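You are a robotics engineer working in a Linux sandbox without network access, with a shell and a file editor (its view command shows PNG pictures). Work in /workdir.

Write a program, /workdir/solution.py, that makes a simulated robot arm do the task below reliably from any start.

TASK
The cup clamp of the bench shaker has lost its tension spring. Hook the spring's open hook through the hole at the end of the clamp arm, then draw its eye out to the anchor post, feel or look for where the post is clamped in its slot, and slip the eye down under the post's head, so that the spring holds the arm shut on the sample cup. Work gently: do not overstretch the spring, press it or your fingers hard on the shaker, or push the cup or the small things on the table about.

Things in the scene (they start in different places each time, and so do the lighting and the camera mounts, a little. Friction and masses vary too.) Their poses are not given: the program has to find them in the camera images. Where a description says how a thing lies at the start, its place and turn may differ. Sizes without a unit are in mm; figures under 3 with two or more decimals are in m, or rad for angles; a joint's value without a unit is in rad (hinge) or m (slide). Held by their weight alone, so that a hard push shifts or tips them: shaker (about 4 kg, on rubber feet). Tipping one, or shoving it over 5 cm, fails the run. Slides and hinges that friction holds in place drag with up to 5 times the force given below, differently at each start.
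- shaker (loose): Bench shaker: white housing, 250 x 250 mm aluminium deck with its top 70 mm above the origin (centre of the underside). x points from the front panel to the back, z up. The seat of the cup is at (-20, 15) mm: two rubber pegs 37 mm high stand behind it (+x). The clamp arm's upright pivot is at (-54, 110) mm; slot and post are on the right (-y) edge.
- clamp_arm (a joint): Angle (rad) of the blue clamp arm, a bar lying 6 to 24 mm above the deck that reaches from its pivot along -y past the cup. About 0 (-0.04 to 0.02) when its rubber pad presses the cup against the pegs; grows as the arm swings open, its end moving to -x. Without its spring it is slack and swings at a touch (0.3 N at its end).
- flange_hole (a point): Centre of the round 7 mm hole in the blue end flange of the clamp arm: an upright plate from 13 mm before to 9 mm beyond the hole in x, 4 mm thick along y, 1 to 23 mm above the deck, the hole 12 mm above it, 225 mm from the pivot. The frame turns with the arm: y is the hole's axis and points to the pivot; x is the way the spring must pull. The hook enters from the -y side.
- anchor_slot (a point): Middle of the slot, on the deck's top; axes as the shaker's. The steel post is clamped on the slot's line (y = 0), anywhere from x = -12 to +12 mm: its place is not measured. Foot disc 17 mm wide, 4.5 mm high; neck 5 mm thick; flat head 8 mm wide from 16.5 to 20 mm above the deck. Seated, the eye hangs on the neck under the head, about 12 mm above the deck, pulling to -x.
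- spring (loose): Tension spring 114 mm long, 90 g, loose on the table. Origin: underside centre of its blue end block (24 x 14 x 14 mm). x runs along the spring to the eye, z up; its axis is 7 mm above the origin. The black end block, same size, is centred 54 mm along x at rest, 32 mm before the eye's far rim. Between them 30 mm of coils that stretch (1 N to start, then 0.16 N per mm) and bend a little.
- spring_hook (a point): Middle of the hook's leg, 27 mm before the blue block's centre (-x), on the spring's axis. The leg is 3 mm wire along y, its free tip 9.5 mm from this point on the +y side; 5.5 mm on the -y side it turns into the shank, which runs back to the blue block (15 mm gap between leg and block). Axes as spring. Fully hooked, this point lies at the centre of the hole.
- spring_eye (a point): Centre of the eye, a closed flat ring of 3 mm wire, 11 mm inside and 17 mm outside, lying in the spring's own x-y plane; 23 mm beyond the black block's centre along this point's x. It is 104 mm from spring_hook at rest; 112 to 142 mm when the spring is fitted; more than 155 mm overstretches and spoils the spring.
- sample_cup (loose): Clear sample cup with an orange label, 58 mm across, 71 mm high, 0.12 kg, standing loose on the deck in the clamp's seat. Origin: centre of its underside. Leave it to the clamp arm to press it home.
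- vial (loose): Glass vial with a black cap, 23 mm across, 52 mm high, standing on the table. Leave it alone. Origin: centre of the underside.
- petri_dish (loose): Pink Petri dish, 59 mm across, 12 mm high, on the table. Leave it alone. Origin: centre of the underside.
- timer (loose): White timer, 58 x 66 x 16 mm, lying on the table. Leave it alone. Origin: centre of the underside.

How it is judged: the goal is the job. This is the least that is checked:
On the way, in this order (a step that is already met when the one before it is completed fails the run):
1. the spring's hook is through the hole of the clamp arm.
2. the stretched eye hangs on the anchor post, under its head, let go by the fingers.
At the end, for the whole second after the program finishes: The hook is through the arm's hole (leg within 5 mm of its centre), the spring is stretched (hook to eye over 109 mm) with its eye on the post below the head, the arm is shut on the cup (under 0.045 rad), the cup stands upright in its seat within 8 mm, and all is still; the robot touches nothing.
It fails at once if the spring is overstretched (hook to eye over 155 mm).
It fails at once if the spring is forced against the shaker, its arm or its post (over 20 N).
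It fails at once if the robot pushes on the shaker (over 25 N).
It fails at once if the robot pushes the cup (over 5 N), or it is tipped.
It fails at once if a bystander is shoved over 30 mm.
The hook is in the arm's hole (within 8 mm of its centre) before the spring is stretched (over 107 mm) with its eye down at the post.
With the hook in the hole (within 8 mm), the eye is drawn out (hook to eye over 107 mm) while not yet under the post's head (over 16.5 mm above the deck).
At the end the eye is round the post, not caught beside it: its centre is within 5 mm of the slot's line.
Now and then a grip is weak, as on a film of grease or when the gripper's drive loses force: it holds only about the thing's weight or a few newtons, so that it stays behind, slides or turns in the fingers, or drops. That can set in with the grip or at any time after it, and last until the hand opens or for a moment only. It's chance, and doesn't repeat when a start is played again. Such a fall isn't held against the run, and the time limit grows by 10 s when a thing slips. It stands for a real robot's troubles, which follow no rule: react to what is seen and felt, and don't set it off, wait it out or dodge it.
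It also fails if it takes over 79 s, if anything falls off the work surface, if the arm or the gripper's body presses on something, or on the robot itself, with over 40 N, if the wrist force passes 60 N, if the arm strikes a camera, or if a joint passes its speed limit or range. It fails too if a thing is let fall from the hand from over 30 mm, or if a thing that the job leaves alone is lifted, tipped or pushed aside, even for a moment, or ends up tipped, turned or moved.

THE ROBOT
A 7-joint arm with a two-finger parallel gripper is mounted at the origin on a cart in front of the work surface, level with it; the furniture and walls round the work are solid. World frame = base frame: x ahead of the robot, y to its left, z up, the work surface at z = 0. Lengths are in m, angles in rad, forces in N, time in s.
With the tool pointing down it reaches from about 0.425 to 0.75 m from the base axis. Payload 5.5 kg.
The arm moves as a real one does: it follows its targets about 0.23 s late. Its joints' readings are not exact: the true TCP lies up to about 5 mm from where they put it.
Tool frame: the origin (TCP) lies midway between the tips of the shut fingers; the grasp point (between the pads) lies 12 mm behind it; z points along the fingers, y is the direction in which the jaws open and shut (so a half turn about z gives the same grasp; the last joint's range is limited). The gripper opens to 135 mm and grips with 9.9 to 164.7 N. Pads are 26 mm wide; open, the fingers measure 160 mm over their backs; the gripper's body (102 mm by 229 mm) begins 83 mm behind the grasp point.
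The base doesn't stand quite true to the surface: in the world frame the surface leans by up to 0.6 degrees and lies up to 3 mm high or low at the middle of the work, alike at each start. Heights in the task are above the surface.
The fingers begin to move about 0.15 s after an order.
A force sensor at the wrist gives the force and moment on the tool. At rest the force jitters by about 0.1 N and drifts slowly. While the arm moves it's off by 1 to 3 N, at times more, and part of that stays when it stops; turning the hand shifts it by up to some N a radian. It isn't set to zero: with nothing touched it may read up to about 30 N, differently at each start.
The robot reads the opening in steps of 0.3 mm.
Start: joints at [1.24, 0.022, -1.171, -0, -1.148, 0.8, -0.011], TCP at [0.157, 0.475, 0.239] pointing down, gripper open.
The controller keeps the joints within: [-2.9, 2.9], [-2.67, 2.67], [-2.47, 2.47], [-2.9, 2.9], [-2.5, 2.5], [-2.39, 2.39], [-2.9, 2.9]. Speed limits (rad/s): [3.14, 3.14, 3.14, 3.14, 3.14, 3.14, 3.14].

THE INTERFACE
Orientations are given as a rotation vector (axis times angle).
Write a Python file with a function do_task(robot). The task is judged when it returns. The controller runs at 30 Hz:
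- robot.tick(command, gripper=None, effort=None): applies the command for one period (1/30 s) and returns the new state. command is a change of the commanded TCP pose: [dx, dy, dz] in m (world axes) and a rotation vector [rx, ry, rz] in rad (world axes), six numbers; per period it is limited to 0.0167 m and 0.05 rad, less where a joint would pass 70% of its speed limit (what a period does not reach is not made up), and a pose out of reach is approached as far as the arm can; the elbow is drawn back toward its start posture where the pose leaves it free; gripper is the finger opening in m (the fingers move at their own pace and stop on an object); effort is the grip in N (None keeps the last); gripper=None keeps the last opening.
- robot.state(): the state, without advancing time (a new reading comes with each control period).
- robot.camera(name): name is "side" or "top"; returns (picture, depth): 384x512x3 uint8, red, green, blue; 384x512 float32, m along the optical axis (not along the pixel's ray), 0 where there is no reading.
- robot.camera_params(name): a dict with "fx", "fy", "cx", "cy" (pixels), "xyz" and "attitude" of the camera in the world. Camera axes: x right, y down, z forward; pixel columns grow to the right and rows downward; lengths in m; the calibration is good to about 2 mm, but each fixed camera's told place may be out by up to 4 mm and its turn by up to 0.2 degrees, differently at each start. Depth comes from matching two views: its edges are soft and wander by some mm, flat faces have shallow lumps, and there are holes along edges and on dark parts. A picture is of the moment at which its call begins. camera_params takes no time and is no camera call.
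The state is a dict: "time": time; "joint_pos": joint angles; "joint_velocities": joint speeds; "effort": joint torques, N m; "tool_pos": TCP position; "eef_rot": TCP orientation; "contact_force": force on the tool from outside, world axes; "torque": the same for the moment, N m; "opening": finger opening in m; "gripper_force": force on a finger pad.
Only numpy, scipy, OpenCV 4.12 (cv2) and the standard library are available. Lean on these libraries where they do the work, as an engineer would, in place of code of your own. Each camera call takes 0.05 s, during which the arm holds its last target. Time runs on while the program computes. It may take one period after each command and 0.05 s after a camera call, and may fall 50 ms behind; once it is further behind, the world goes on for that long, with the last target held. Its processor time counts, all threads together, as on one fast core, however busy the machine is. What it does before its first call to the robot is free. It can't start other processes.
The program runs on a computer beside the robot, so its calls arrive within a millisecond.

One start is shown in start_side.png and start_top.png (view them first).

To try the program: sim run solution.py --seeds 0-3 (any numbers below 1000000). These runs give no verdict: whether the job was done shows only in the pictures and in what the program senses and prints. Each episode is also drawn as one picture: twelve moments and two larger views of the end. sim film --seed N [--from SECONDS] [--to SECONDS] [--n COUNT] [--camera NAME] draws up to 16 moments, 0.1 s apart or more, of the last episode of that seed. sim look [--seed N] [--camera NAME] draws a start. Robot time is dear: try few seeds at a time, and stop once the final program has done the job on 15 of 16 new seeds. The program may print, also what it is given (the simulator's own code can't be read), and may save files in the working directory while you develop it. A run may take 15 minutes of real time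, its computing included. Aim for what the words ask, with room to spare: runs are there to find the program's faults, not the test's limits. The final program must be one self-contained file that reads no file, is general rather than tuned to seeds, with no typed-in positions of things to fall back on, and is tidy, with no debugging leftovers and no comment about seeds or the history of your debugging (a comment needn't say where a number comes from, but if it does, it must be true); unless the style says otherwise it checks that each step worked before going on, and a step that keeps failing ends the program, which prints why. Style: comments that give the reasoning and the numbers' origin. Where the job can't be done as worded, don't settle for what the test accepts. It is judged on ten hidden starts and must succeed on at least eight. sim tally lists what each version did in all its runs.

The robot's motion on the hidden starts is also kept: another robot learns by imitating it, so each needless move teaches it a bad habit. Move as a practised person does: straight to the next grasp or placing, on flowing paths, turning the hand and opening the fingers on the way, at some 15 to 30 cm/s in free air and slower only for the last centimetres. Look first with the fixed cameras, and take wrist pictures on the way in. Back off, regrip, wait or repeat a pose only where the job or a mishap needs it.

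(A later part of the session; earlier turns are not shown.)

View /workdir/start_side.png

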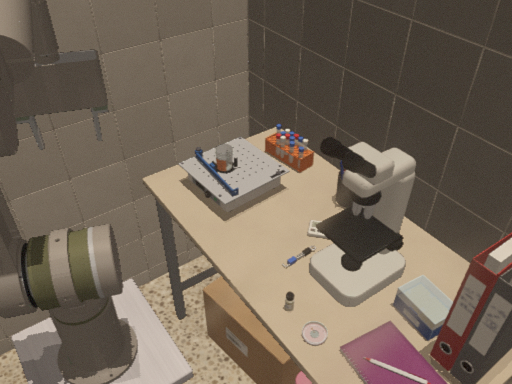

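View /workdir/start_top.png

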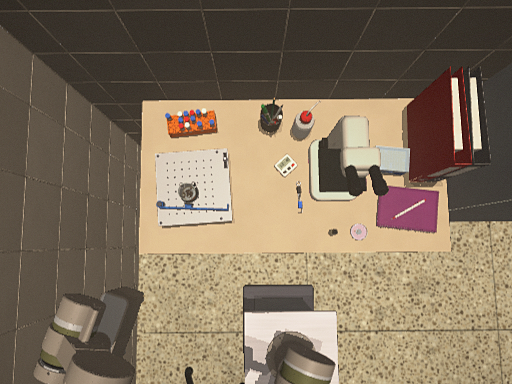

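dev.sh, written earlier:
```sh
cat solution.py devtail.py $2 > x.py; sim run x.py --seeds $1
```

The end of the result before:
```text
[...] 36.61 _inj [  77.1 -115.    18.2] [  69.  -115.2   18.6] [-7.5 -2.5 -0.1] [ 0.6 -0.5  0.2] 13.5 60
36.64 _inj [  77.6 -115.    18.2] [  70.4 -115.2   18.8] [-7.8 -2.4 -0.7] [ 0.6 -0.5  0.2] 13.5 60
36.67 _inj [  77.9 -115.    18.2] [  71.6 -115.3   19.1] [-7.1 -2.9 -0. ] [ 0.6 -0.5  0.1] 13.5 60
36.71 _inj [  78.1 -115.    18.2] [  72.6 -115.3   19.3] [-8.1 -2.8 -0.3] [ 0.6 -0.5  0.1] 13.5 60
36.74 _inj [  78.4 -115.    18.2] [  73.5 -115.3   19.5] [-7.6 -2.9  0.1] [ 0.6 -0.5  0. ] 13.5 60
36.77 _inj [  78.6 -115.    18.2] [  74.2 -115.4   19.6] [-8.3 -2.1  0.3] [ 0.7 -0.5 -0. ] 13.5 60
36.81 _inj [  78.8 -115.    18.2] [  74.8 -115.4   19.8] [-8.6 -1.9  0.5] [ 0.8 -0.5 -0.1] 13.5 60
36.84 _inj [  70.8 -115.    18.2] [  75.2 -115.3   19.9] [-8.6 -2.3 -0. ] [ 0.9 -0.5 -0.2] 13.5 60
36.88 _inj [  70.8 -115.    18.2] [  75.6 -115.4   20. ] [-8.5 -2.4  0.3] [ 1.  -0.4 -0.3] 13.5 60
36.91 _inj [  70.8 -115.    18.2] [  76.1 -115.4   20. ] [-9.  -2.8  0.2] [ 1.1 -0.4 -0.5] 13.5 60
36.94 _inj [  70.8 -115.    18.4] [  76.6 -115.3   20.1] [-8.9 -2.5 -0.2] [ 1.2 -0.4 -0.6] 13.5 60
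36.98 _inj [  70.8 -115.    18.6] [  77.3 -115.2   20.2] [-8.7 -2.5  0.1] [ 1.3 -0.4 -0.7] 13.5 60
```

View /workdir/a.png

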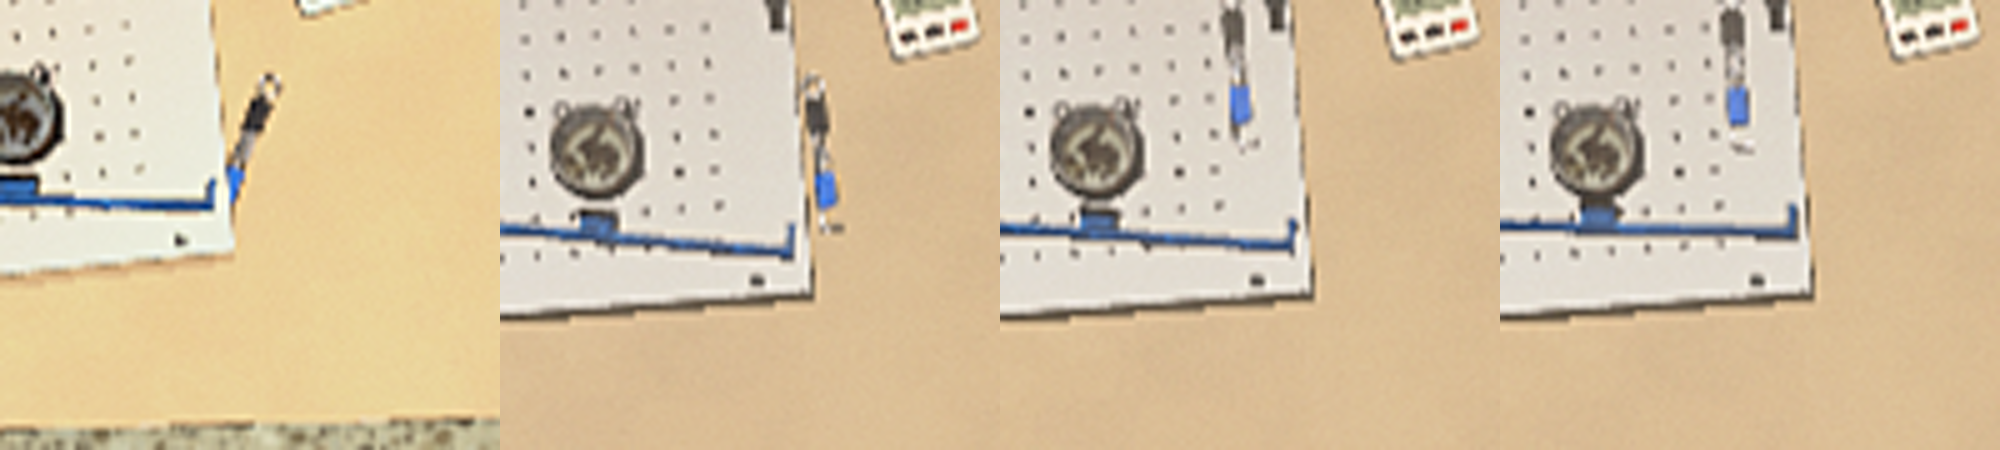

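```bash
cd /workdir && cat -n solution.py | sed -n 1,430p
```

```bash
cd /workdir && cat -n solution.py | sed -n 430,900p; cat dev.sh devtail.py
```

```text
     1	"""Fit the tension spring to the cup clamp of the bench shaker.
     2	
     3	The fixed cameras give the shaker, its arm, the post and the spring to about a
     4	millimetre relative to one another, but only to several millimetres relative to
     5	the robot. Three light touches close that gap: the table (height), the flange
     6	(across the slot) and the post (along the slot).
     7	
     8	The spring is hooked in by its blue block, where the hook is stiff in the hand,
     9	and then stretched by its black block. After a mishap the spring is put down,
    10	the hand leaves the cameras' view, and the job goes on from what they show.
    11	
    12	Everything is worked out in the deck frame: the shaker's axes, with the origin
    13	in the middle of the deck's top.
    14	"""
    15	from collections import deque, namedtuple
    16	from contextlib import contextmanager
    17	
    18	import cv2
    19	import numpy as np
    20	from scipy import interpolate, ndimage, optimize
    21	from scipy.spatial.transform import Rotation
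    22	
    23	MM = 1e-3
    24	DT = 1 / 30
    25	X, Y, Z = np.eye(3)
    26	
    27	
    28	def mm(*values):
    29	    return np.array(values, float) * MM
    30	
    31	
    32	# The shaker, from the task's description.
    33	TABLE_Z = -70 * MM
    34	DECK_HALF = 125 * MM
    35	PIVOT = mm(-54, 110, 0)
    36	HOLE = mm(0, -225, 12)              # from the pivot, in the clamp arm's frame
    37	CUP_TOP, CUP_RADIUS = mm(-20, 15, 71), 29 * MM
    38	HEAD_RADIUS, HEAD_MIDDLE, HEAD_TOP = 4 * MM, 18.25 * MM, 20 * MM
    39	POST_TRAVEL = 12 * MM
    40	SHUT_ANGLE = 0.045
    41	
    42	# The shaker's markings, measured in camera pictures: the slot, the centre line
    43	# of the arm's bar, the four screws, and those holes of the deck's 25 mm grid
    44	# that the cup and the arm leave in view.
    45	SLOT = mm(83, -115, 0)
    46	BAR_X = -10 * MM
    47	SCREWS = [(x, y, 0) for x in (-115, 115) for y in (-88, 115)]
    48	GRID = [(x, y, 0) for x in np.arange(-37.5, 88, 25) for y in range(-65, 86, 25)
    49	        if x > 20 or y < -50]
    50	MARKS = mm(*SCREWS, *GRID)
    51	
    52	# The spring, from the task's description.
    53	BLOCK = 14 * MM                     # width and height of the end blocks
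    54	BLUE_TO_HOOK, BLUE_TO_BLACK, BLACK_TO_EYE = 27 * MM, 54 * MM, 23 * MM
    55	REST_LENGTH = BLUE_TO_HOOK + BLUE_TO_BLACK + BLACK_TO_EYE
    56	EYE_RADIUS = 8.5 * MM
    57	# Where the hook's middle is, along the hole's axis, when its tip meets the
    58	# flange's face (-2 - 9.5) and when its shank does (-2 + 5.5 - 1.5).
    59	TIP_TOUCH, SHANK_TOUCH = -11.5 * MM, 2 * MM
    60	# A straight second before the tip arrives lets the joints work off their friction.
    61	RUN_UP = 24 * MM - TIP_TOUCH
    62	
    63	# The hand. The opening leaves 9 mm beside the block for the robot's and the
    64	# cameras' errors, and still fits between the spring and things close to it.
    65	OPENING = 32 * MM
    66	GRIP, LIGHT_GRIP = 60.0, 10.0
    67	FINGER_X, FINGER_Y = 13 * MM, OPENING / 2 + 12.5 * MM
    68	# Boxes (low and high corner) in the tool frame; the body's were measured in depth pictures.
    69	FINGER_BOXES = np.array([[(-FINGER_X, -FINGER_Y, -95 * MM), (FINGER_X, FINGER_Y, 0)]])
    70	BODY_BOXES = mm(((-25, -55, -104), (25, 55, -95)),          # the fingers' carriages
    71	                ((-36, -113, -235), (36, 113, -104)),       # body
    72	                ((-66, -12, -128), (-36, 12, -104)),        # tab on the body's front
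    73	                ((-35, -35, -370), (35, 35, -235)),         # neck
    74	                ((-105, -130, -465), (105, 65, -360)))      # wrist motor, at any usual turn
    75	# Enough for the robot's and the cameras' errors together, and for cutting corners at speed.
    76	BODY_ROOM, FINGER_ROOM = 10 * MM, 13 * MM
    77	HOVER = 9 * MM                      # the robot's and the cameras' heights may differ by nearly this
    78	WRIST = 415 * MM                    # from the TCP back to the wrist joint, fitted to joint logs
    79	
    80	ATTEMPTS = 5
    81	LAST_START = 60.0                   # an attempt takes some 20 s of the 79 allowed
    82	
    83	Spring = namedtuple("Spring", "blue black turn")    # block centres, orientation
    84	Approach = namedtuple("Approach", "path aside up turn lack")
    85	
    86	
    87	class Mishap(Exception):
    88	    """A step did not work, but may after another look; the message says how."""
    89	
    90	
    91	class Stuck(Exception):
    92	    """There is no use in going on; the message says why."""
    93	
    94	
    95	def about(axis, angle):
    96	    return Rotation.from_euler(axis, angle)
    97	
    98	
    99	HAND_DOWN = about("y", np.pi)       # fingers down, jaws across the x axis
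   100	
   101	
   102	def arm_turn(angle):
   103	    """Orientation of the clamp arm: opening swings its end to -x."""
   104	    return about("z", -angle)
   105	
   106	
   107	def hole_at(angle):
   108	    return PIVOT + arm_turn(angle).apply(HOLE)
   109	
   110	
   111	# ---------------------------------------------------------------- seeing
   112	
   113	class Camera:
   114	    """A fixed camera, whose pose can be restated in a frame that it has found."""
   115	
   116	    def __init__(self, robot, name):
   117	        params = robot.camera_params(name)
   118	        self.robot, self.name = robot, name
   119	        self.focal = np.array([params["fx"], params["fy"]])
   120	        self.centre = np.array([params["cx"], params["cy"]])
   121	        self.pos = np.array(params["xyz"])
   122	        self.rot = Rotation.from_rotvec(params["attitude"]).as_matrix()
   123	        self.frame_rot, self.frame_pos = Rotation.identity(), np.zeros(3)
   124	        self.snap()
   125	
   126	    def snap(self):
   127	        picture, self.depth = self.robot.camera(self.name)
   128	        self.rgb = picture.astype(np.float32)
   129	        self.grey = self.rgb.mean(axis=2)
   130	        red, blue = self.rgb[..., 0], self.rgb[..., 2]
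   131	        self.blueness = (blue - red) / (blue + red + 20)
   132	
   133	    def rebase(self, rot, origin):
   134	        """Go over to a frame that is given in the present one."""
   135	        self.pos = rot.inv().apply(self.pos - origin)
   136	        self.rot = rot.inv().as_matrix() @ self.rot
   137	        self.frame_pos = self.frame_pos + self.frame_rot.apply(origin)
   138	        self.frame_rot = self.frame_rot * rot
   139	
   140	    def project(self, points):
   141	        local = (points - self.pos) @ self.rot
   142	        return local[..., :2] / local[..., 2:] * self.focal + self.centre
   143	
   144	    def sample(self, image, points):
   145	        pixels = self.project(points)
   146	        return ndimage.map_coordinates(image, [pixels[..., 1], pixels[..., 0]],
   147	                                       order=1, mode="nearest")
   148	
   149	    def rays(self, pixels):
   150	        flat = (pixels - self.centre) / self.focal
   151	        return np.concatenate([flat, np.ones_like(flat[..., :1])], -1) @ self.rot.T
   152	
   153	    def at_height(self, pixels, z):
   154	        rays = self.rays(pixels)
   155	        return self.pos + rays * (z - self.pos[2]) / rays[..., 2:]
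   156	
   157	    def cloud(self):
   158	        rows, cols = np.nonzero(self.depth)
   159	        return self.pos + self.rays(np.c_[cols, rows]) * self.depth[rows, cols, None]
   160	
   161	
   162	def on_bench(points):
   163	    """Those points that are in front of the robot and within about its reach."""
   164	    return points[(abs(points[:, 0] - 0.6) < 0.3) & (abs(points[:, 1]) < 0.6)]
   165	
   166	
   167	def level_on_table(camera):
   168	    """Put the camera's frame parallel to the table, at the height of the deck."""
   169	    points = on_bench(camera.cloud())
   170	    plane = np.zeros(3)
   171	    for tolerance in mm(15, 8, 5, 5):
   172	        terms = np.c_[points[:, :2], np.ones(len(points))]
   173	        near = abs(terms @ plane - points[:, 2]) < tolerance
   174	        plane = np.linalg.lstsq(terms[near], points[near, 2], rcond=None)[0]
   175	    camera.rebase(Rotation.from_rotvec([plane[1], -plane[0], 0]), (plane[2] - TABLE_Z) * Z)
   176	
   177	
   178	def rough_deck(camera):
   179	    """Turn and centre of the deck-sized square that best fills the deck's height."""
   180	    cell = 6 * MM
   181	    points = on_bench(camera.cloud())
   182	    points = points[abs(points[:, 2]) < 12 * MM, :2]
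   183	    if len(points) < 1000:
   184	        raise Stuck("the shaker is not in view")
   185	    corner = points.min(axis=0)
   186	    index = np.rint((points - corner) / cell).astype(int)
   187	    filled = np.zeros(index.max(axis=0) + 1, np.float32)
   188	    filled[index[:, 0], index[:, 1]] = 1
   189	    x, y = np.mgrid[-34:35, -34:35] * cell
   190	    fits = []
   191	    for yaw in np.radians(np.arange(-42, 43, 3)):
   192	        c, s = np.cos(yaw), np.sin(yaw)
   193	        reach = np.maximum(abs(c * x + s * y), abs(c * y - s * x))
   194	        square = 2.0 * (reach < DECK_HALF) - (reach < DECK_HALF + 15 * MM)
   195	        score = cv2.filter2D(filled, -1, square, borderType=cv2.BORDER_CONSTANT)
   196	        fits.append((score.max(), yaw, np.unravel_index(score.argmax(), score.shape)))
   197	    _, yaw, best = max(fits)
   198	    return about("z", yaw), np.r_[corner + np.array(best) * cell, 0]
   199	
   200	
   201	def lock_on_deck(camera):
   202	    """Move the camera's frame from roughly on the deck to exactly on its marks."""
   203	    ground = cv2.morphologyEx(camera.grey, cv2.MORPH_CLOSE, np.ones((5, 5)))
   204	    dark = 1 - camera.grey / np.maximum(ground, 1)      # small dark spots, in any light
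   205	
   206	    def marks(pose):
   207	        return about("z", pose[2]).apply(MARKS) + [pose[0], pose[1], 0]
   208	
   209	    # The grid repeats, so the screws get the weight that settles which hole is which.
   210	    soft = cv2.GaussianBlur(np.minimum(dark, 0.5), (0, 0), 0.9)
   211	    weights = np.r_[np.full(len(SCREWS), 2), np.ones(len(GRID))]
   212	    steps = np.arange(-18, 19, 2) * MM
   213	    shifts = np.stack(np.meshgrid(steps, steps, [0]), -1).reshape(-1, 1, 3)
   214	    yaws = np.radians(np.arange(-5, 6))
   215	    scores = np.array([camera.sample(soft, marks([0, 0, yaw]) + shifts) @ weights
   216	                       for yaw in yaws])
   217	    i, j = np.unravel_index(scores.argmax(), scores.shape)
   218	    pose = np.r_[shifts[j, 0, :2], yaws[i]]
   219	
   220	    window = np.mgrid[-2:3, -2:3].reshape(2, -1).T
   221	    for _ in range(2):
   222	        expected = camera.project(marks(pose))[:, None]
   223	        pixels = np.rint(expected).astype(int) + window
   224	        mass = np.maximum(dark[pixels[..., 1], pixels[..., 0]] - 0.03, 0)
   225	        mass *= np.linalg.norm(pixels - expected, axis=2) < 2.4
   226	        seen = mass.sum(axis=1) > 0.08
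   227	        if seen.sum() < len(MARKS) / 2:
   228	            raise Stuck(f"the {camera.name} camera cannot make out the deck's holes")
   229	        spots = (mass[..., None] * pixels).sum(axis=1)[seen] / mass.sum(axis=1)[seen, None]
   230	        pose = optimize.least_squares(
   231	            lambda p: (camera.project(marks(p)[seen]) - spots).ravel(), pose,
   232	            loss="soft_l1", f_scale=0.3, x_scale=[MM, MM, 0.01]).x
   233	    camera.rebase(about("z", pose[2]), np.r_[pose[:2], 0])
   234	
   235	
   236	def find_deck(top, side):
   237	    """Restate both cameras in the deck frame, and return that frame in the world.
   238	
   239	    Each camera keeps its own fit, which cancels its mounting error for all it sees.
   240	    The robot gets the mean of the two, as their errors are independent.
   241	    """
   242	    level_on_table(top)
   243	    top.rebase(*rough_deck(top))
   244	    lock_on_deck(top)
   245	    level_on_table(side)
   246	    back = side.frame_rot.inv()
   247	    side.rebase(about("z", (back * top.frame_rot).as_rotvec()[2]),
   248	                back.apply(top.frame_pos - side.frame_pos) * [1, 1, 0])
   249	    lock_on_deck(side)
   250	    return (Rotation.concatenate([top.frame_rot, side.frame_rot]).mean(),
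   251	            (top.frame_pos + side.frame_pos) / 2)
   252	
   253	
   254	def peak_centre(places, values):
   255	    """Centroid of the part of the highest peak that stands above half its height."""
   256	    height = values - (values.max() + values.min()) / 2
   257	    labels, _ = ndimage.label(height > 0)
   258	    peak = labels == labels[values.argmax()]
   259	    return np.average(places[peak], weights=height[peak])
   260	
   261	
   262	def find_arm_angle(camera):
   263	    """The angle at which the outer half of the bar lies on blue."""
   264	    angles = np.arange(-0.1, 0.6, 0.002)
   265	    bar = np.array([(BAR_X, y, 15 * MM) for y in np.arange(-210, -125, 2) * MM])
   266	    points = PIVOT + np.einsum("aij,pj->api", arm_turn(angles).as_matrix(), bar)
   267	    if camera.sample(camera.blueness, points).mean(axis=1).max() < 0.12:
   268	        raise Stuck("the clamp arm is not in view")
   269	    # Unlike blueness, a plain difference is linear in how much of a pixel is covered.
   270	    blue = camera.rgb[..., 2] - camera.rgb[..., 0]
   271	    return peak_centre(angles, camera.sample(blue, points).mean(axis=1))
   272	
   273	
   274	def find_post(camera):
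   275	    """The post's head is the bright spot in the black slot."""
   276	    places = np.arange(-POST_TRAVEL - 6 * MM, POST_TRAVEL + 6 * MM, 0.25 * MM)
   277	    line = SLOT + HEAD_TOP * Z + places[:, None] * X
   278	    place = peak_centre(places, camera.sample(camera.grey, line))
   279	    return SLOT + np.clip(place, -POST_TRAVEL, POST_TRAVEL) * X
   280	
   281	
   282	def blue_centre(camera, pixel, allowed):
   283	    """Sub-pixel centre and long axis (pixels) of the blue patch round a pixel."""
   284	    col, row = np.rint(pixel).astype(int)
   285	    patch = np.s_[row - 6:row + 7, col - 6:col + 7]
   286	    red, blue = camera.rgb[patch][..., 0], camera.rgb[patch][..., 2]
   287	    # This mix is zero on the ground, whether that is lit or in shadow.
   288	    mass = (blue - np.median(blue / (red + 1)) * red) * allowed[patch]
   289	    mass = np.clip(mass - 0.15 * mass.max(), 0, None)
   290	    m = cv2.moments(mass)
   291	    slant = np.arctan2(2 * m["mu11"], m["mu20"] - m["mu02"]) / 2
   292	    return (np.array([col - 6 + m["m10"] / m["m00"], row - 6 + m["m01"] / m["m00"]]),
   293	            np.array([np.cos(slant), np.sin(slant)]))
   294	
   295	
   296	def find_spring(camera, arm_angle):
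   297	    """A low blue block with a dark block in line with it, on the table or the deck."""
   298	    rows, cols = np.nonzero(camera.blueness > 0.1)
   299	    local = arm_turn(arm_angle).inv().apply(camera.at_height(np.c_[cols, rows], 15 * MM) - PIVOT)
   300	    on_arm = np.all((local[:, :2] > mm(-22, -233)) & (local[:, :2] < mm(13, 25)), axis=1)
   301	    allowed = np.ones(camera.grey.shape, bool)
   302	    allowed[rows[on_arm], cols[on_arm]] = False
   303	    allowed[:7], allowed[-7:], allowed[:, :7], allowed[:, -7:] = False, False, False, False
   304	    _, _, stats, centres = cv2.connectedComponentsWithStats(
   305	        ((camera.blueness > 0.22) & allowed).astype(np.uint8))
   306	
   307	    inside = mm(*[(x, y, 0) for x in (-9, -3, 3, 9) for y in (-4, 0, 4)])
   308	    beside = mm(*[(x, y, 0) for x in (-6, 6) for y in (-12, 12)])
   309	    best_score, best = 0.12, None
   310	    # From above, the block covers some 25 pixels.
   311	    for pixel in centres[(stats[:, 4] >= 12) & (stats[:, 4] <= 60)]:
   312	        pixel, slant = blue_centre(camera, pixel, allowed)
   313	        on_deck = abs(camera.at_height(pixel, BLOCK)[:2]).max() < DECK_HALF + 3 * MM
   314	        ground = 0 if on_deck else TABLE_Z
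   315	        blue = camera.at_height(pixel, ground + BLOCK - 2 * MM)     # mostly its top shows
   316	        col, row = np.rint(pixel).astype(int)
   317	        depths = camera.depth[row - 1:row + 2, col - 1:col + 2]
   318	        if depths.any() and abs(np.median(depths[depths > 0])
   319	                                - (blue - camera.pos) @ camera.rot[:, 2]) > 35 * MM:
   320	            continue
   321	        along = camera.at_height(pixel + slant, blue[2]) - blue
   322	        yaws = (np.arctan2(along[1], along[0])
   323	                + np.radians(np.r_[-25:26, 155:206]))
   324	        turns = about("z", yaws).as_matrix()
   325	        gaps = np.arange(BLUE_TO_BLACK, 96 * MM, 2 * MM) if on_deck else [BLUE_TO_BLACK]
   326	        for gap in gaps:
   327	            block, ring = (camera.sample(camera.grey, blue + np.einsum(
   328	                "aij,pj->api", turns, shape + gap * X)).mean(axis=1) for shape in (inside, beside))
   329	            scores = (ring - block) / (ring + block + 20)
   330	            if scores.max() > best_score:
   331	                turn = about("z", yaws[scores.argmax()])
   332	                centre = np.r_[blue[:2], ground + BLOCK / 2]
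   333	                best_score = scores.max()
   334	                best = Spring(centre, centre + turn.apply(gap * X), turn)
   335	    if best is None:
   336	        raise Stuck("the spring is not in view")
   337	    return best
   338	
   339	
   340	def find_obstacles(camera, arm_angle, post):
   341	    """Points that the hand must keep clear of, and how uncertain each one is.
   342	
   343	    Depth blurs edges by some 7 mm and loses the shaker's thin parts altogether, so the
   344	    shaker's points come from its dimensions.
   345	    """
   346	    cloud = camera.cloud()
   347	    tall = (cloud[:, 2] > TABLE_Z + 25 * MM) & (abs(cloud[:, :2]).max(axis=1) > DECK_HALF + 15 * MM)
   348	    line = np.linspace(-1, 1, 51)[:, None]
   349	    edges = [DECK_HALF * (line * a + sign * b) for a, b in ((X, Y), (Y, X)) for sign in (-1, 1)]
   350	    bar = PIVOT + arm_turn(arm_angle).apply(mm(-10, -113, 24) + line * 113 * MM * Y)
   351	    rim = CUP_TOP + CUP_RADIUS * (np.cos(np.pi * line) * X + np.sin(np.pi * line) * Y)
   352	    shaker = np.vstack([*edges, bar, rim, hole_at(arm_angle) + mm(9, 0, 11), post + HEAD_TOP * Z])
   353	    return np.vstack([np.c_[cloud[tall], np.full(tall.sum(), 7 * MM)],
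   354	                      np.c_[shaker, np.zeros(len(shaker))]])
   355	
   356	
   357	def looks_fitted(camera, post):
   358	    """Whether the arm is shut and the black block hangs where the post would hold it."""
   359	    places = np.arange(15, 85) * MM
   360	    line = SLOT * Y + 10 * MM * Z + places[:, None] * X
   361	    shade = ndimage.uniform_filter1d(camera.sample(camera.grey, line), 24)
   362	    # Seated, the eye's centre is 3 mm short of the post's.
   363	    expected = post[0] - 3 * MM - BLACK_TO_EYE
   364	    return (abs(places[shade.argmin()] - expected) < 7 * MM
   365	            and find_arm_angle(camera) < SHUT_ANGLE)
   366	
   367	
   368	# ---------------------------------------------------------------- moving
   369	
   370	class Hand:
   371	    """Moves the TCP, or a point of the thing held, in the deck frame."""
   372	
   373	    # Fitted to a logged move: the arm is 5 periods late, and then closes 36 % of
   374	    # the gap to its target in each period.
   375	    DELAY, FOLLOW = 5, 0.36
   376	
   377	    def __init__(self, robot, deck_rot, deck_pos):
   378	        self.robot, self.deck_rot, self.deck_pos = robot, deck_rot, deck_pos
   379	        self.base = deck_rot.inv().apply(-deck_pos)
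   380	        self.error = np.zeros(3)        # what touches show the readings to be out by
   381	        self.start_afresh()
   382	        self.home = self.tcp, self.tcp_rot
   383	
   384	    def start_afresh(self):
   385	        """With the arm at rest and the hand empty, take the readings for the commanded pose."""
   386	        self.state = self.robot.state()
   387	        self.tcp, self.tcp_rot = self.read_tcp()
   388	        self.trim = np.zeros(3)         # what the arm steadily falls short by
   389	        self.expected = self.tcp + self.error
   390	        self.sent = deque([self.expected] * (self.DELAY + 1), self.DELAY + 1)
   391	        self.forces = deque([self.force] * 12, 12)
   392	        self.free = self.force          # the force reading when last in free air
   393	        self.untouched = self.force     # the force reading before the last touch or stretch
   394	        self.forget_load()
   395	
   396	    def forget_load(self):
   397	        self.holding, self.lever, self.twist = False, np.zeros(3), Rotation.identity()
   398	        self.stretching = self.pressing = self.wary = False
   399	        self.load_trim = np.zeros(3)    # what the arm falls short by under load
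   400	
   401	    def read_tcp(self):
   402	        back = self.deck_rot.inv()
   403	        return (back.apply(self.state["tool_pos"] - self.deck_pos) - self.error,
   404	                back * Rotation.from_rotvec(self.state["eef_rot"]))
   405	
   406	    @property
   407	    def pos(self):
   408	        return self.tcp + self.tcp_rot.apply(self.lever)
   409	
   410	    @property
   411	    def rot(self):
   412	        return self.tcp_rot * self.twist
   413	
   414	    @property
   415	    def actual(self):
   416	        tcp, rot = self.read_tcp()
   417	        return tcp + rot.apply(self.lever)
   418	
   419	    @property
   420	    def force(self):
   421	        return self.deck_rot.inv().apply(self.state["contact_force"])
   422	
   423	    def recent_force(self):
   424	        return np.median(list(self.forces)[-4:], axis=0)
   425	
   426	    def correct(self, excess):
   427	        """Take on board that positions read too high by this much."""
   428	        self.error = self.error + excess
   429	        self.tcp = self.tcp - excess
   430
```

```text
   430	
   431	    def tick(self, pos=None, rot=None, steer=np.zeros((3, 3)), **fingers):
   432	        """One period. Along the directions that `steer` passes, a steady offset is trimmed out.
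   433	
   434	        That trim is slow, so as not to fight the arm, which works off its joint friction
   435	        by itself. Under a load of over some 5 N it stops doing so and sticks within several
   436	        millimetres, so a quick trim takes over during a touch and under the spring's pull.
   437	        """
   438	        tcp_rot = self.tcp_rot if rot is None else rot * self.twist.inv()
   439	        if pos is not None:
   440	            self.tcp = pos - tcp_rot.apply(self.lever)
   441	        step = self.tcp + self.error + self.trim + self.load_trim - self.sent[-1]
   442	        step /= max(1, np.linalg.norm(step) / (15 * MM))    # more would be cut off and lost
   443	        change = [step, (tcp_rot * self.tcp_rot.inv()).as_rotvec()]
   444	        self.state = self.robot.tick(self.deck_rot.apply(change).ravel(), **fingers)
   445	        self.tcp_rot = tcp_rot
   446	        self.sent.append(self.sent[-1] + step)
   447	        self.forces.append(self.force)
   448	        self.expected = self.expected + self.FOLLOW * (self.sent[0] - self.expected)
   449	        short = self.expected - self.read_tcp()[0] - self.error
   450	        short -= self.trim + self.load_trim
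   451	        load = np.linalg.norm(self.recent_force() - self.untouched)
   452	        self.pressing = self.pressing and load > 2.5
   453	        if self.stretching or self.pressing:
   454	            gain = np.interp(load, [4, 5.5], [0.03, 0.15])
   455	            self.load_trim = np.clip(self.load_trim + gain * short, -9 * MM, 9 * MM)
   456	        else:
   457	            self.trim = np.clip(self.trim + 0.015 * steer @ short, -0.8 * MM, 0.8 * MM)
   458	            self.load_trim = np.zeros(3)
   459	        if self.holding and self.state["opening"] < BLOCK - 3 * MM:
   460	            self.forget_load()
   461	            raise Mishap("the spring slipped out of the fingers")
   462	        # The fingers are pushed apart if the block slides back until the eye is between them.
   463	        if self.wary and (self.state["gripper_force"] < GRIP / 2
   464	                          or self.state["opening"] > BLOCK + 2 * MM):
   465	            self.wary = False
   466	            raise Mishap("the grip is failing")
   467	
   468	    def wait(self, seconds, **options):
   469	        for _ in range(round(seconds / DT)):
   470	            self.tick(**options)
   471	
   472	    def plan(self, points, rot, speed, end_speed=0.0, turning=(0.0, 1.0)):
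   473	        """Poses, one a period, on a spline that rounds off the corners between the points.
   474	
   475	        The turn to `rot` is made within the given shares of the way.
   476	        """
   477	        points = np.array([self.pos, *points])
   478	        degree = min(2, len(points) - 1)
   479	        knots = np.r_[[0] * degree, np.linspace(0, 1, len(points) - degree + 1), [1] * degree]
   480	        curve = interpolate.BSpline(knots, points, degree)(np.linspace(0, 1, 200))
   481	        way = np.r_[0, np.cumsum(np.linalg.norm(np.diff(curve, axis=0), axis=1) + 1e-9)]
   482	        share = np.clip((way / way[-1] - turning[0]) / (turning[1] - turning[0]), 0, 1)
   483	        share = share * share * (3 - 2 * share)
   484	        turn = (rot * self.rot.inv()).as_rotvec()
   485	
   486	        ramp = np.clip(5 * way[-1], 0.1, 0.5)           # m/s^2; short moves ramp more softly
   487	        middle = (way[1:] + way[:-1]) / 2
   488	        pace = np.minimum(np.sqrt(2 * ramp * middle), speed)
   489	        pace = np.minimum(pace, np.sqrt(end_speed ** 2 + 2 * ramp * (way[-1] - middle)))
   490	        # The last joint makes both the hand's turn and, backward, the base's swing after the
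   491	        # wrist. Their sum is kept well under the 2.2 rad/s above which commands are cut short.
   492	        tools = Rotation.from_rotvec(share[:, None] * turn) * self.tcp_rot
   493	        wrist = curve - tools.apply(self.lever + WRIST * Z) - self.base
   494	        swing = np.diff(np.unwrap(np.arctan2(wrist[:, 1], wrist[:, 0])))
   495	        turned = np.diff(share)
   496	        spin = np.maximum(abs(swing - turned * turn[2]) / 1.4, turned * np.linalg.norm(turn))
   497	        times = np.r_[0, np.cumsum(np.hypot(np.diff(way) / pace, spin))]
   498	
   499	        ticks = np.linspace(0, times[-1], int(np.ceil(times[-1] / DT)) + 1)[1:]
   500	        sampled = interpolate.interp1d(times, np.c_[curve, share], axis=0)(ticks)
   501	        return sampled[:, :3], Rotation.from_rotvec(sampled[:, 3:] * turn) * self.rot
   502	
   503	    def follow(self, path, limit=12.0, **fingers):
   504	        """Run along planned poses; stop at a force well over the sensor's error in motion."""
   505	        before = self.recent_force()
   506	        for pos, rot in zip(*path):
   507	            self.tick(pos, rot, **fingers)
   508	            push = self.force - self.free
   509	            # Coming away from a touch changes the force too, but back to what it was.
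   510	            if min(np.linalg.norm(push), np.linalg.norm(self.force - before)) > limit:
   511	                self.wait(0.3, pos=self.actual + 4 * MM * push / np.linalg.norm(push))
   512	                raise Mishap("the hand or the spring ran into something")
   513	        if np.linalg.norm(path[0][-1] - path[0][0]) > 80 * MM:
   514	            self.free = self.recent_force()
   515	
   516	    def move(self, points, rot=None, speed=0.25, end_speed=0.0, turning=(0.0, 1.0), **options):
   517	        rot = self.rot if rot is None else rot
   518	        self.follow(self.plan(points, rot, speed, end_speed, turning), **options)
   519	
   520	    def settle(self, tolerance, seconds=1.5):
   521	        """Wait until the arm has caught up with its target."""
   522	        for count in range(round(seconds / DT)):
   523	            if np.linalg.norm(self.actual - self.pos) < tolerance:
   524	                return
   525	            self.tick(steer=np.eye(3) * (count > 3 * self.DELAY))
   526	
   527	    def feel(self, direction, distance, speed, threshold=2.5, back=3 * MM, threading=False):
   528	        """Creep on until something resists. Return where that was, or None.
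   529	
   530	        The sensor drifts and the spring's pull grows slowly, so a touch is a rise over
   531	        the force of a moment ago. The target is then drawn back at once; the arm's lag
   532	        still presses on a little, which tells a true touch from a blip. When threading,
   533	        the creep slows while joint friction holds the arm off the line.
   534	        """
   535	        start = self.pos
   536	        steer = np.eye(3) - np.outer(direction, direction)
   537	        gone, count = 0.0, 0
   538	        while ((self.actual - start) @ direction < distance - 0.7 * MM
   539	               and count * DT < distance / speed + 2.5):
   540	            count += 1
   541	            astray = count > 2 * self.DELAY and np.linalg.norm(steer @ (self.actual - start)) > 1.5 * MM
   542	            gone = min(gone + speed * DT * (0.4 if threading and astray else 1), distance)
   543	            self.tick(start + gone * direction, steer=steer * (count > 3 * self.DELAY))
   544	            before = np.median(list(self.forces)[:6], axis=0)
   545	            if (before - self.force) @ direction > threshold:
   546	                touch = self.actual
   547	                gone = (touch - start) @ direction
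   548	                self.wait(3 * DT, pos=start + (gone - back) * direction)
   549	                if (before - self.force) @ direction > threshold:
   550	                    if not self.stretching:
   551	                        self.untouched, self.pressing = before, True
   552	                    return touch
   553	        return None
   554	
   555	    def grip(self):
   556	        """Close on an end block, and return the TCP's pose as the pads met it.
   557	
   558	        The fingers close lightly, so that nothing is wedged if they have missed it.
   559	        """
   560	        for _ in range(round(1.0 / DT)):
   561	            self.tick(gripper=0.0, effort=GRIP / 3)
   562	            if self.state["opening"] < BLOCK + 1.5 * MM:
   563	                break
   564	        pose = self.read_tcp()
   565	        self.tick()
   566	        if abs(self.state["opening"] - BLOCK) > 1.5 * MM:
   567	            raise Mishap("the fingers did not close on the spring's block")
   568	        for _ in range(round(0.5 / DT)):
   569	            self.tick(effort=GRIP)
   570	            if self.state["gripper_force"] > 0.8 * GRIP:
   571	                return pose
   572	        raise Mishap("the grip is too weak")
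   573	
   574	    def carry(self, pose, point, turn):
   575	        """From now on steer this point and orientation, which go with that TCP pose."""
   576	        tcp, rot = pose
   577	        self.holding = self.wary = True
   578	        self.lever, self.twist = rot.inv().apply(point - tcp), rot.inv() * turn
   579	
   580	    def release(self):
   581	        self.forget_load()
   582	        for _ in range(round(1.0 / DT)):
   583	            self.tick(gripper=OPENING)
   584	            if self.state["opening"] > OPENING - 8 * MM:
   585	                return
   586	
   587	    def withdraw(self):
   588	        """Leave along the fingers' line and go back to the start, out of the cameras' view."""
   589	        self.release()
   590	        self.move([self.pos - self.rot.apply(max(30 * MM - self.pos[2], 10 * MM) * Z)], limit=25.0)
   591	        clear = np.r_[self.pos[:2], self.home[0][2]]
   592	        self.move([clear, self.bend(clear, self.home[0]), self.home[0]], self.home[1],
   593	                  speed=0.3, turning=(0.15, 1.0))
   594	        self.wait(0.6)
   595	        if np.linalg.norm(self.actual - self.pos) > 3 * MM:     # part of a command was cut off
   596	            self.start_afresh()
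   597	
   598	    def bend(self, a, b):
   599	        """A point half-way, set outward so that the path keeps its distance from the base."""
   600	        middle = (a + b) / 2
   601	        out = (middle - self.base)[:2]
   602	        return np.r_[self.base[:2] + out * max(1, 0.47 / np.linalg.norm(out)), middle[2]]
   603	
   604	
   605	# ---------------------------------------------------------------- the job
   606	
   607	def clearance(boxes, poses, obstacles):
   608	    """Least gap between parts of the hand and the obstacles, and its side (tool y, +1 or -1)."""
   609	    least, side = np.inf, 0
   610	    for pos, rot in poses:
   611	        local = (obstacles[:, :3] - pos) @ rot.as_matrix()
   612	        near = (abs(local[:, 0]) < 0.13) & (abs(local[:, 1]) < 0.15)
   613	        local = local[near, None]
   614	        gaps = np.maximum(boxes[:, 0] - local, local - boxes[:, 1]).max(axis=2).min(axis=1)
   615	        gaps -= obstacles[near, 3]
   616	        if gaps.min(initial=np.inf) < least:
   617	            least, side = gaps.min(), np.sign(local[gaps.argmin(), 0, 1])
   618	    return least, side
   619	
   620	
   621	def fingertip_drop(rot):
   622	    """How far the lowest corner of the open fingers is below the TCP."""
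   623	    return abs(rot.as_matrix()[2, :2]) @ [FINGER_X, FINGER_Y]
   624	
   625	
   626	def plan_approach(hand, spring, obstacles, lean, roll):
   627	    """The way to the blue block for a hand tilted by these angles (degrees)."""
   628	    turn = spring.turn * about("x", np.radians(roll))
   629	    rot = turn * about("y", -np.radians(lean)) * HAND_DOWN
   630	    out = rot.apply(-Z)
   631	    # The grasp is set toward the coils, the more the hand leans, so that the near
   632	    # finger will pass the flange.
   633	    target = spring.blue + spring.turn.apply((4 + 0.25 * lean) * MM * X)
   634	    target[2] += fingertip_drop(rot) - BLOCK / 2
   635	
   636	    finger_room, side = clearance(FINGER_BOXES, [(target, rot)], obstacles)
   637	    if finger_room >= FINGER_ROOM - 2 * MM:
   638	        aside, up = np.zeros(3), turn.apply(Z)
   639	        last = [target + 35 * MM * up, target + HOVER * up]
   640	    else:
   641	        # Come down to one side of the tight spot, and stop short above the block.
   642	        # From there only a move along the fingers keeps their distance from it.
   643	        aside, up = spring.turn.apply(side * (finger_room - FINGER_ROOM) * Y), out / out[2]
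   644	        last = [target + aside + 0.1 * up, target + aside + (HOVER + BLOCK) * up]
   645	    above = target + aside + 0.19 * out
   646	    path = hand.plan([hand.bend(hand.pos, above), above, *last], rot, 0.3, 8 * MM, (0.0, 0.85))
   647	
   648	    away = np.linalg.norm(path[0] - target, axis=1)
   649	    checked = {int(abs(away - d).argmin()) for d in mm(25, 50, 80, 120, 170, 230)}
   650	    poses = [(target, rot)] + [(path[0][i], path[1][i]) for i in checked]
   651	    body_room = clearance(BODY_BOXES, poses, obstacles)[0]
   652	    # Touch guides the fingers in, so they can do with next to no room, but not with less.
   653	    lack = max(0, BODY_ROOM - body_room, 2 * (1 * MM - finger_room))
   654	    return Approach(path, aside, up, turn, lack if body_room > 0 else np.inf)
   655	
   656	
   657	def choose_approach(hand, spring, obstacles):
   658	    """The most upright grasp that the wide hand has room for, or else the roomiest.
   659	
   660	    Leaning back over the hook keeps the pads square to the block, and gets the body
   661	    away from tall furniture. A slight roll gets a finger past the deck's edge, but
   662	    leaves less of the pads on the block.
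   663	    """
   664	    obstacles = obstacles[np.linalg.norm(obstacles[:, :2] - spring.blue[:2], axis=1) < 0.35]
   665	    tilts = [(lean, roll) for lean in range(0, 41, 8) for roll in range(-16, 17, 4)]
   666	    least, best = np.inf, None
   667	    for lean, roll in sorted(tilts, key=lambda tilt: tilt[0] + 7 * abs(tilt[1])):
   668	        # Beyond 8 degrees of roll the block is slow to square up, so that is a last resort.
   669	        cost = 1.25 * MM * max(0, abs(roll) - 8)
   670	        if cost < least:
   671	            approach = plan_approach(hand, spring, obstacles, lean, roll)
   672	            if cost + approach.lack < least:
   673	                least, best = cost + approach.lack, approach
   674	    if best is None:
   675	        raise Stuck("the hand has no room to reach the spring")
   676	    return best
   677	
   678	
   679	def pick_up(hand, spring, obstacles):
   680	    """Take the spring by its blue block; afterwards the hand steers the hook.
   681	
   682	    Returns the sideways step that takes hand and spring clear of what is next to them.
   683	    """
   684	    if spring.turn.magnitude() > 1.8:
   685	        raise Stuck("the spring lies the wrong way round for the wrist")
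   686	    path, aside, up, turn, _ = choose_approach(hand, spring, obstacles)
   687	    hand.follow(path, gripper=OPENING)
   688	    away = aside / max(np.linalg.norm(aside), 1e-9)
   689	    if aside.any():
   690	        # Slide in over the block, or as far as what is next to it allows.
   691	        hand.feel(-away, np.linalg.norm(aside), 10 * MM, back=2 * MM)
   692	        hand.move([hand.pos - BLOCK * up], speed=0.03, end_speed=8 * MM)
   693	    # A rolled hand touches with one finger, which comes off the table by itself as it closes.
   694	    back = 2 * MM - 14 * MM * abs(turn.apply(Y)[2])
   695	    for _ in range(3):
   696	        touch = hand.feel(-up / np.linalg.norm(up), 2 * HOVER + 2 * MM, 8 * MM, back=back)
   697	        push = hand.force - hand.untouched
   698	        if touch is None or push @ away < push[2]:
   699	            break
   700	        hand.move([hand.pos + 1.5 * MM * away], speed=0.02)     # only a brush from the side
   701	    if touch is None:
   702	        raise Mishap("the fingers found no surface beside the spring")
   703	    excess = touch[2] - fingertip_drop(hand.rot) - (spring.blue[2] - BLOCK / 2)
   704	    if excess > 8 * MM:
   705	        raise Mishap("a finger came down on something")
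   706	    hand.correct(excess * Z)
   707	    hand.wait(0.1)
   708	    pose = hand.grip()
   709	    # The fingers centre the block sideways; the rest of its place is as it was seen.
   710	    local = turn.inv().apply(spring.blue - pose[0]) * [1, 0, 1]
   711	    hand.carry(pose, pose[0] + turn.apply(local - BLUE_TO_HOOK * X), turn)
   712	
   713	    # The hook and the eye reach 10 mm sideways, and may lie under the deck's overhang.
   714	    if spring.blue[1] < -DECK_HALF:
   715	        ends = hand.pos + aside + turn.apply([np.zeros(3), REST_LENGTH * X])
   716	        beside_deck = ends[ends[:, 0] > -DECK_HALF - 20 * MM]
   717	        aside = aside - (beside_deck[:, 1] + DECK_HALF + 18 * MM).max(initial=0) * Y
   718	    return aside
   719	
   720	
   721	def bring_to_flange(hand, aside, arm_angle):
   722	    """Carry the hook onto the hole's axis, a run-up away."""
   723	    turn = arm_turn(arm_angle)
   724	    axis = turn.apply(Y)
   725	    start = hole_at(arm_angle) - RUN_UP * axis
   726	    clear = hand.pos + aside
   727	    points = [clear + 8 * MM * Z] if aside.any() else []
   728	    if clear[1] < -DECK_HALF:
   729	        # From the table on that side: out the way the fingers came in, then across.
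   730	        out = hand.tcp_rot.apply(-Z)
   731	        risen = clear + out * (start[2] + 4 * MM - clear[2]) / out[2]
   732	        points += [risen, start - np.clip((start - risen) @ axis / 2, 3 * MM, 30 * MM) * axis]
   733	    else:
   734	        # From anywhere else: over the post and the clamp arm.
   735	        points += [np.r_[clear[:2], 70 * MM], start - 12 * MM * axis + 60 * MM * Z,
   736	                   start - 12 * MM * axis]
   737	    hand.move([*points, start], turn, end_speed=20 * MM, turning=(0.4, 0.95))
   738	
   739	
   740	def put_back(hand, pos, rot):
   741	    """Return the spring to where it was picked up, which is known to be free."""
   742	    above = pos - (rot * hand.twist.inv()).apply(max(hand.pos[2] - pos[2], 5 * MM) * Z)
   743	    hand.move([above, pos + 2 * MM * Z], rot, speed=0.15, turning=(0.0, 0.7))
   744	    hand.wait(0.3)
   745	
   746	
   747	def hook_in(hand, arm_angle):
   748	    """Thread the hook through the flange, and prove it by pulling the clamp arm shut."""
   749	    hole, axis = hole_at(arm_angle), arm_turn(arm_angle).apply(Y)
   750	    # From here the deck is the nearest place for the spring, even if the grip weakens.
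   751	    hand.wary = False
   752	    touch = hand.feel(axis, RUN_UP + SHANK_TOUCH + 11 * MM, 20 * MM, back=2.5 * MM, threading=True)
   753	    if touch is None:
   754	        raise Mishap("the hook passed the flange by")
   755	    excess = (touch - hole) @ axis - SHANK_TOUCH
   756	    if excess < -10 * MM:
   757	        raise Mishap("the hook's tip missed the hole")
   758	
   759	    # The slack arm follows the hook without a force, until its pad meets the cup.
   760	    nearly = min(arm_angle, 0.03)
   761	    hand.move([hole_at((arm_angle + nearly) / 2) + excess * axis, hole_at(nearly) + excess * axis],
   762	              Rotation.identity(), speed=0.06, end_speed=15 * MM)
   763	    shut = hand.feel(X, 23 * MM, 15 * MM, threshold=2.0)
   764	    if shut is None:
   765	        if hand.state["gripper_force"] < GRIP / 2 and excess > -7 * MM:
   766	            hand.release()              # most likely hooked, and sliding in a weak grip
   767	        raise Mishap("the clamp arm did not come along with the hook")
   768	    hand.correct(excess * axis)
   769	    # In its hole the hook can sink 2 mm, which shortens the spring's drop on the deck.
   770	    hand.move([hand.pos - 1.5 * MM * Z], speed=0.02)
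   771	    hand.wait(0.1)
   772	    hook_x = hand.pos[0]
   773	    hand.release()
   774	    blue = np.r_[hook_x + BLUE_TO_HOOK, hole_at(0)[1], BLOCK / 2]
   775	    return Spring(blue, blue + BLUE_TO_BLACK * X, Rotation.identity())
   776	
   777	
   778	def lay_down(hand):
   779	    """Lay the spring on the free part of the deck, however it now sits in the fingers.
   780	
   781	    The hand comes down on a quarter circle round the place for the eye, with a light
   782	    grip, so that a spring that has swung down is turned level again by the deck.
   783	    """
   784	    hook, radius = mm(-22, -80, 9), BLUE_TO_BLACK + BLACK_TO_EYE + EYE_RADIUS
   785	    aside = np.r_[hand.pos[0], min(hand.pos[1], -DECK_HALF - 25 * MM), hand.pos[2]]
   786	    over = hook + radius * (X + Z)
   787	    hand.move([aside, np.r_[aside[:2], over[2] + 20 * MM], over + 20 * MM * Z, over],
   788	              Rotation.identity(), speed=0.2, turning=(0.4, 1.0))
   789	    hand.move([hook + radius * Z, hook], speed=0.09, effort=LIGHT_GRIP)
   790	    hand.wait(0.3)
   791	
   792	
   793	def take_black_block(hand, spring, from_afar):
   794	    """Take the hooked spring by its black block; afterwards the hand steers the eye."""
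   795	    # Set toward the coils, the pads stay off the eye, which is wider than the block.
   796	    target = spring.black + spring.turn.apply(mm(-3, 0, -3.5))
   797	    rot = spring.turn * HAND_DOWN
   798	    if from_afar:
   799	        above = target + 0.14 * Z
   800	        hand.move([hand.bend(hand.pos, above), above, target + 10 * MM * Z], rot,
   801	                  speed=0.3, turning=(0.0, 0.8), gripper=OPENING)
   802	        hand.move([target], speed=0.03)
   803	    else:
   804	        # The open fingers just slide along the spring.
   805	        hand.move([hand.pos + mm(4, 0, 5), target + mm(-4, 0, 7), target], rot,
   806	                  speed=0.12, turning=(0.0, 0.8))
   807	    hand.settle(1 * MM, 0.6)
   808	    pose = hand.grip()
   809	    local = spring.turn.inv().apply(spring.black - pose[0]) * [1, 0, 1]
   810	    hand.carry(pose, pose[0] + spring.turn.apply(local + BLACK_TO_EYE * X), spring.turn)
   811	
   812	
   813	def hang_eye(hand, post):
   814	    """Draw the eye out until its rim feels the post's head, lift it over, and seat it."""
   815	    reach = EYE_RADIUS + HEAD_RADIUS
   816	    hand.untouched, hand.stretching = hand.recent_force(), True
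   817	    start = post + HEAD_MIDDLE * Z - (reach + 4.5 * MM) * X
   818	    start[0] = max(start[0], hand.pos[0])
   819	    # Nose a little up, the hand stays about in line with the hook, so the coils hardly bend.
   820	    hand.move([np.r_[hand.pos[0], start[1:]], start], about("y", -0.06), speed=0.05,
   821	              end_speed=7 * MM)
   822	    # At the end of this search the eye is still short of the post: no overstretching.
   823	    touch = hand.feel(X, post[0] - 3 * MM - start[0], 7 * MM, back=4 * MM)
   824	    if touch is None:
   825	        raise Mishap("the eye did not meet the post")
   826	
   827	    high, low = HEAD_TOP + 6 * MM, 12.5 * MM
   828	    centre = np.r_[touch[0] + reach, post[1], high]
   829	    # The eye clears the head by 1.5 mm all round, and its round wire guides it in from
   830	    # about 1 mm more. If it lands on the head's edge, that pushes it the way it has to go;
   831	    # if it lands flat on the head, the places to either side are tried.
   832	    for sidestep in (3, -6, 8, -10, 0):
   833	        hand.move([np.r_[hand.pos[:2], high + 2 * MM], centre + 2 * MM * Z, centre], speed=0.04)
   834	        hand.settle(0.7 * MM)
   835	        pull = hand.recent_force()
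   836	        hand.feel(-Z, high - low, 15 * MM, threshold=3.5, threading=True)
   837	        if hand.actual[2] < low + 2 * MM:
   838	            break
   839	        push = (hand.force - pull) * [1, 1, 0]
   840	        if np.linalg.norm(push) > max(2.0, 0.5 * (hand.force - pull)[2]):
   841	            centre = centre + 2 * MM * push / np.linalg.norm(push)
   842	        else:
   843	            centre = centre + sidestep * MM * Y
   844	    else:
   845	        raise Mishap("the eye would not go over the post's head")
   846	
   847	    # The spring itself draws the eye the last 3 mm to the neck: the loaded arm would dip
   848	    # by several millimetres if it were reversed.
   849	    hand.release()
   850	
   851	
   852	def slacken(hand):
   853	    """Bring the eye back over the post's head, and lower the unstretched spring on the deck."""
   854	    rest = hole_at(0) + REST_LENGTH * X
   855	    high = HEAD_TOP + 6 * MM
   856	    hand.move([np.r_[hand.pos[:2], high], np.r_[rest[:2], high], np.r_[rest[:2], BLOCK / 2 + 3 * MM]],
   857	              Rotation.identity(), speed=0.05)
   858	    hand.wait(0.3)
   859	
   860	
   861	def is_hooked(spring, arm_angle):
   862	    """Whether the hook's leg, which reaches 9.5 mm to its tip, lies through the flange."""
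   863	    hook = spring.blue - spring.turn.apply(BLUE_TO_HOOK * X)
   864	    off = arm_turn(arm_angle).inv().apply(hook - hole_at(arm_angle))
   865	    return abs(off[0]) < 5 * MM and -7 * MM < off[1] < 5 * MM and abs(off[2]) < 10 * MM
   866	
   867	
   868	@contextmanager
   869	def or_else(put_away, hand, *place):
   870	    """If a step fails with the spring still in the hand, put it away before reporting."""
   871	    try:
   872	        yield
   873	    except Mishap as mishap:
   874	        if hand.holding:
   875	            hand.wary = False
   876	            try:
   877	                put_away(hand, *place)
   878	            except Mishap as second:
   879	                raise Mishap(f"{mishap}; then {second}") from None
   880	        raise
   881	
   882	
   883	def fit_spring(hand, top, side, post):
   884	    """Carry the job on from what the top camera's last picture shows."""
   885	    arm_angle = find_arm_angle(top)
   886	    spring = find_spring(top, arm_angle)
   887	    hooked = is_hooked(spring, arm_angle)
   888	    if hooked and np.linalg.norm(spring.black - spring.blue) > BLUE_TO_BLACK + 5 * MM:
   889	        if looks_fitted(top, post):
   890	            return
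   891	        spring = spring._replace(black=spring.blue + spring.turn.apply(BLUE_TO_BLACK * X))
   892	    if not hooked:
   893	        aside = pick_up(hand, spring, find_obstacles(top, arm_angle, post))
   894	        with or_else(put_back, hand, hand.pos + aside, hand.rot):
   895	            bring_to_flange(hand, aside, arm_angle)
   896	        with or_else(lay_down, hand):
   897	            spring = hook_in(hand, arm_angle)
   898	    take_black_block(hand, spring, from_afar=hooked)
   899	    with or_else(slacken, hand):
   900	        hang_eye(hand, post)
cat solution.py devtail.py $2 > x.py; sim run x.py --seeds $1

# ---- development logging (not part of the solution)
import pickle, sys, os
np.set_printoptions(suppress=True, precision=1, linewidth=200)
_log=[];_shots=[]
_tick=Hand.tick
def _t(self,*a,**k):
    f=sys._getframe(1);names=[]
    while f and len(names)<6: names.append(f.f_code.co_name);f=f.f_back
    tag=[n for n in names if n not in('follow','wait','_f')][0]
    try:_tick(self,*a,**k)
    finally:_log.append(dict(self.state,contact_force=self.force,tool_pos=self.actual,cmd=self.expected-self.error-self.trim-self.load_trim+self.tcp_rot.apply(self.lever),ref=self.pos,trim=self.trim+self.load_trim,tag=tag))
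Hand.tick=_t
_feel=Hand.feel
def _f(self,d,*a,**k):
    n0=len(_log);r=_feel(self,d,*a,**k);L=_log[n0:]
    E=np.array([l['tool_pos']-l['ref'] for l in L]);E=(E-np.outer(E@d,d))*1e3;F=np.array([l['contact_force'] for l in L]);F=F-np.median(F[:8],0)
    print('      lat',' '.join('%.1f/%.1f'%(e[0] if abs(d[0])<.5 else e[1],e[2] if abs(d[2])<.5 else e[1]) for e in E[10::6]),'Fmax',abs(F).max(0))
    print('  t=%.1f feel'%self.state['time'],d,None if r is None else r*1e3,'now',self.actual*1e3,'err',self.error*1e3);return r
Hand.feel=_f
_snap=Camera.snap
def _s(self):
    _snap(self);_shots.append((self.name,self.rgb.astype(np.uint8),self.depth,self.robot.state()))
Camera.snap=_s
for _n in('find_post','find_arm_angle','find_spring','choose_approach'):
    def _w(fn=globals()[_n],n=_n):
        def g(*a):
            r=fn(*a)
            if n=='find_spring':print('  spring',r.blue*1e3,r.black*1e3,'yaw %.0f'%np.degrees(r.turn.as_rotvec()[2]))
            elif n=='choose_approach':print('  roll/lean',(a[1].turn.inv()*r[0][1][-1]*HAND_DOWN.inv()).as_euler('XYZ',degrees=True)[:2],'lack %.1f'%(1e3*r.lack),'aside',r.aside*1e3)
            elif n=='find_post':print('  post %.1f'%(r[0]*1e3))
            else:print('  angle %.3f'%r,hole_at(r)*1e3)
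            return r
        return g
    globals()[_n]=_w()
_do=do_task
def do_task(robot):
    st=robot.state();cp={n:robot.camera_params(n) for n in('top','side')}
    name='%06d'%(int(abs(cp['top']['xyz'][0])*1e8)%1000000);print('  log',name)
    def save():
        pickle.dump(dict(state=st,top_p=cp['top'],side_p=cp['side'],top=[s[1:] for s in _shots if s[0]=='top'],side=[s[1:] for s in _shots if s[0]=='side'],log=_log),open('/workdir/logs/%s.pkl'%name,'wb'))
    try:_do(robot)
    finally:save()
```

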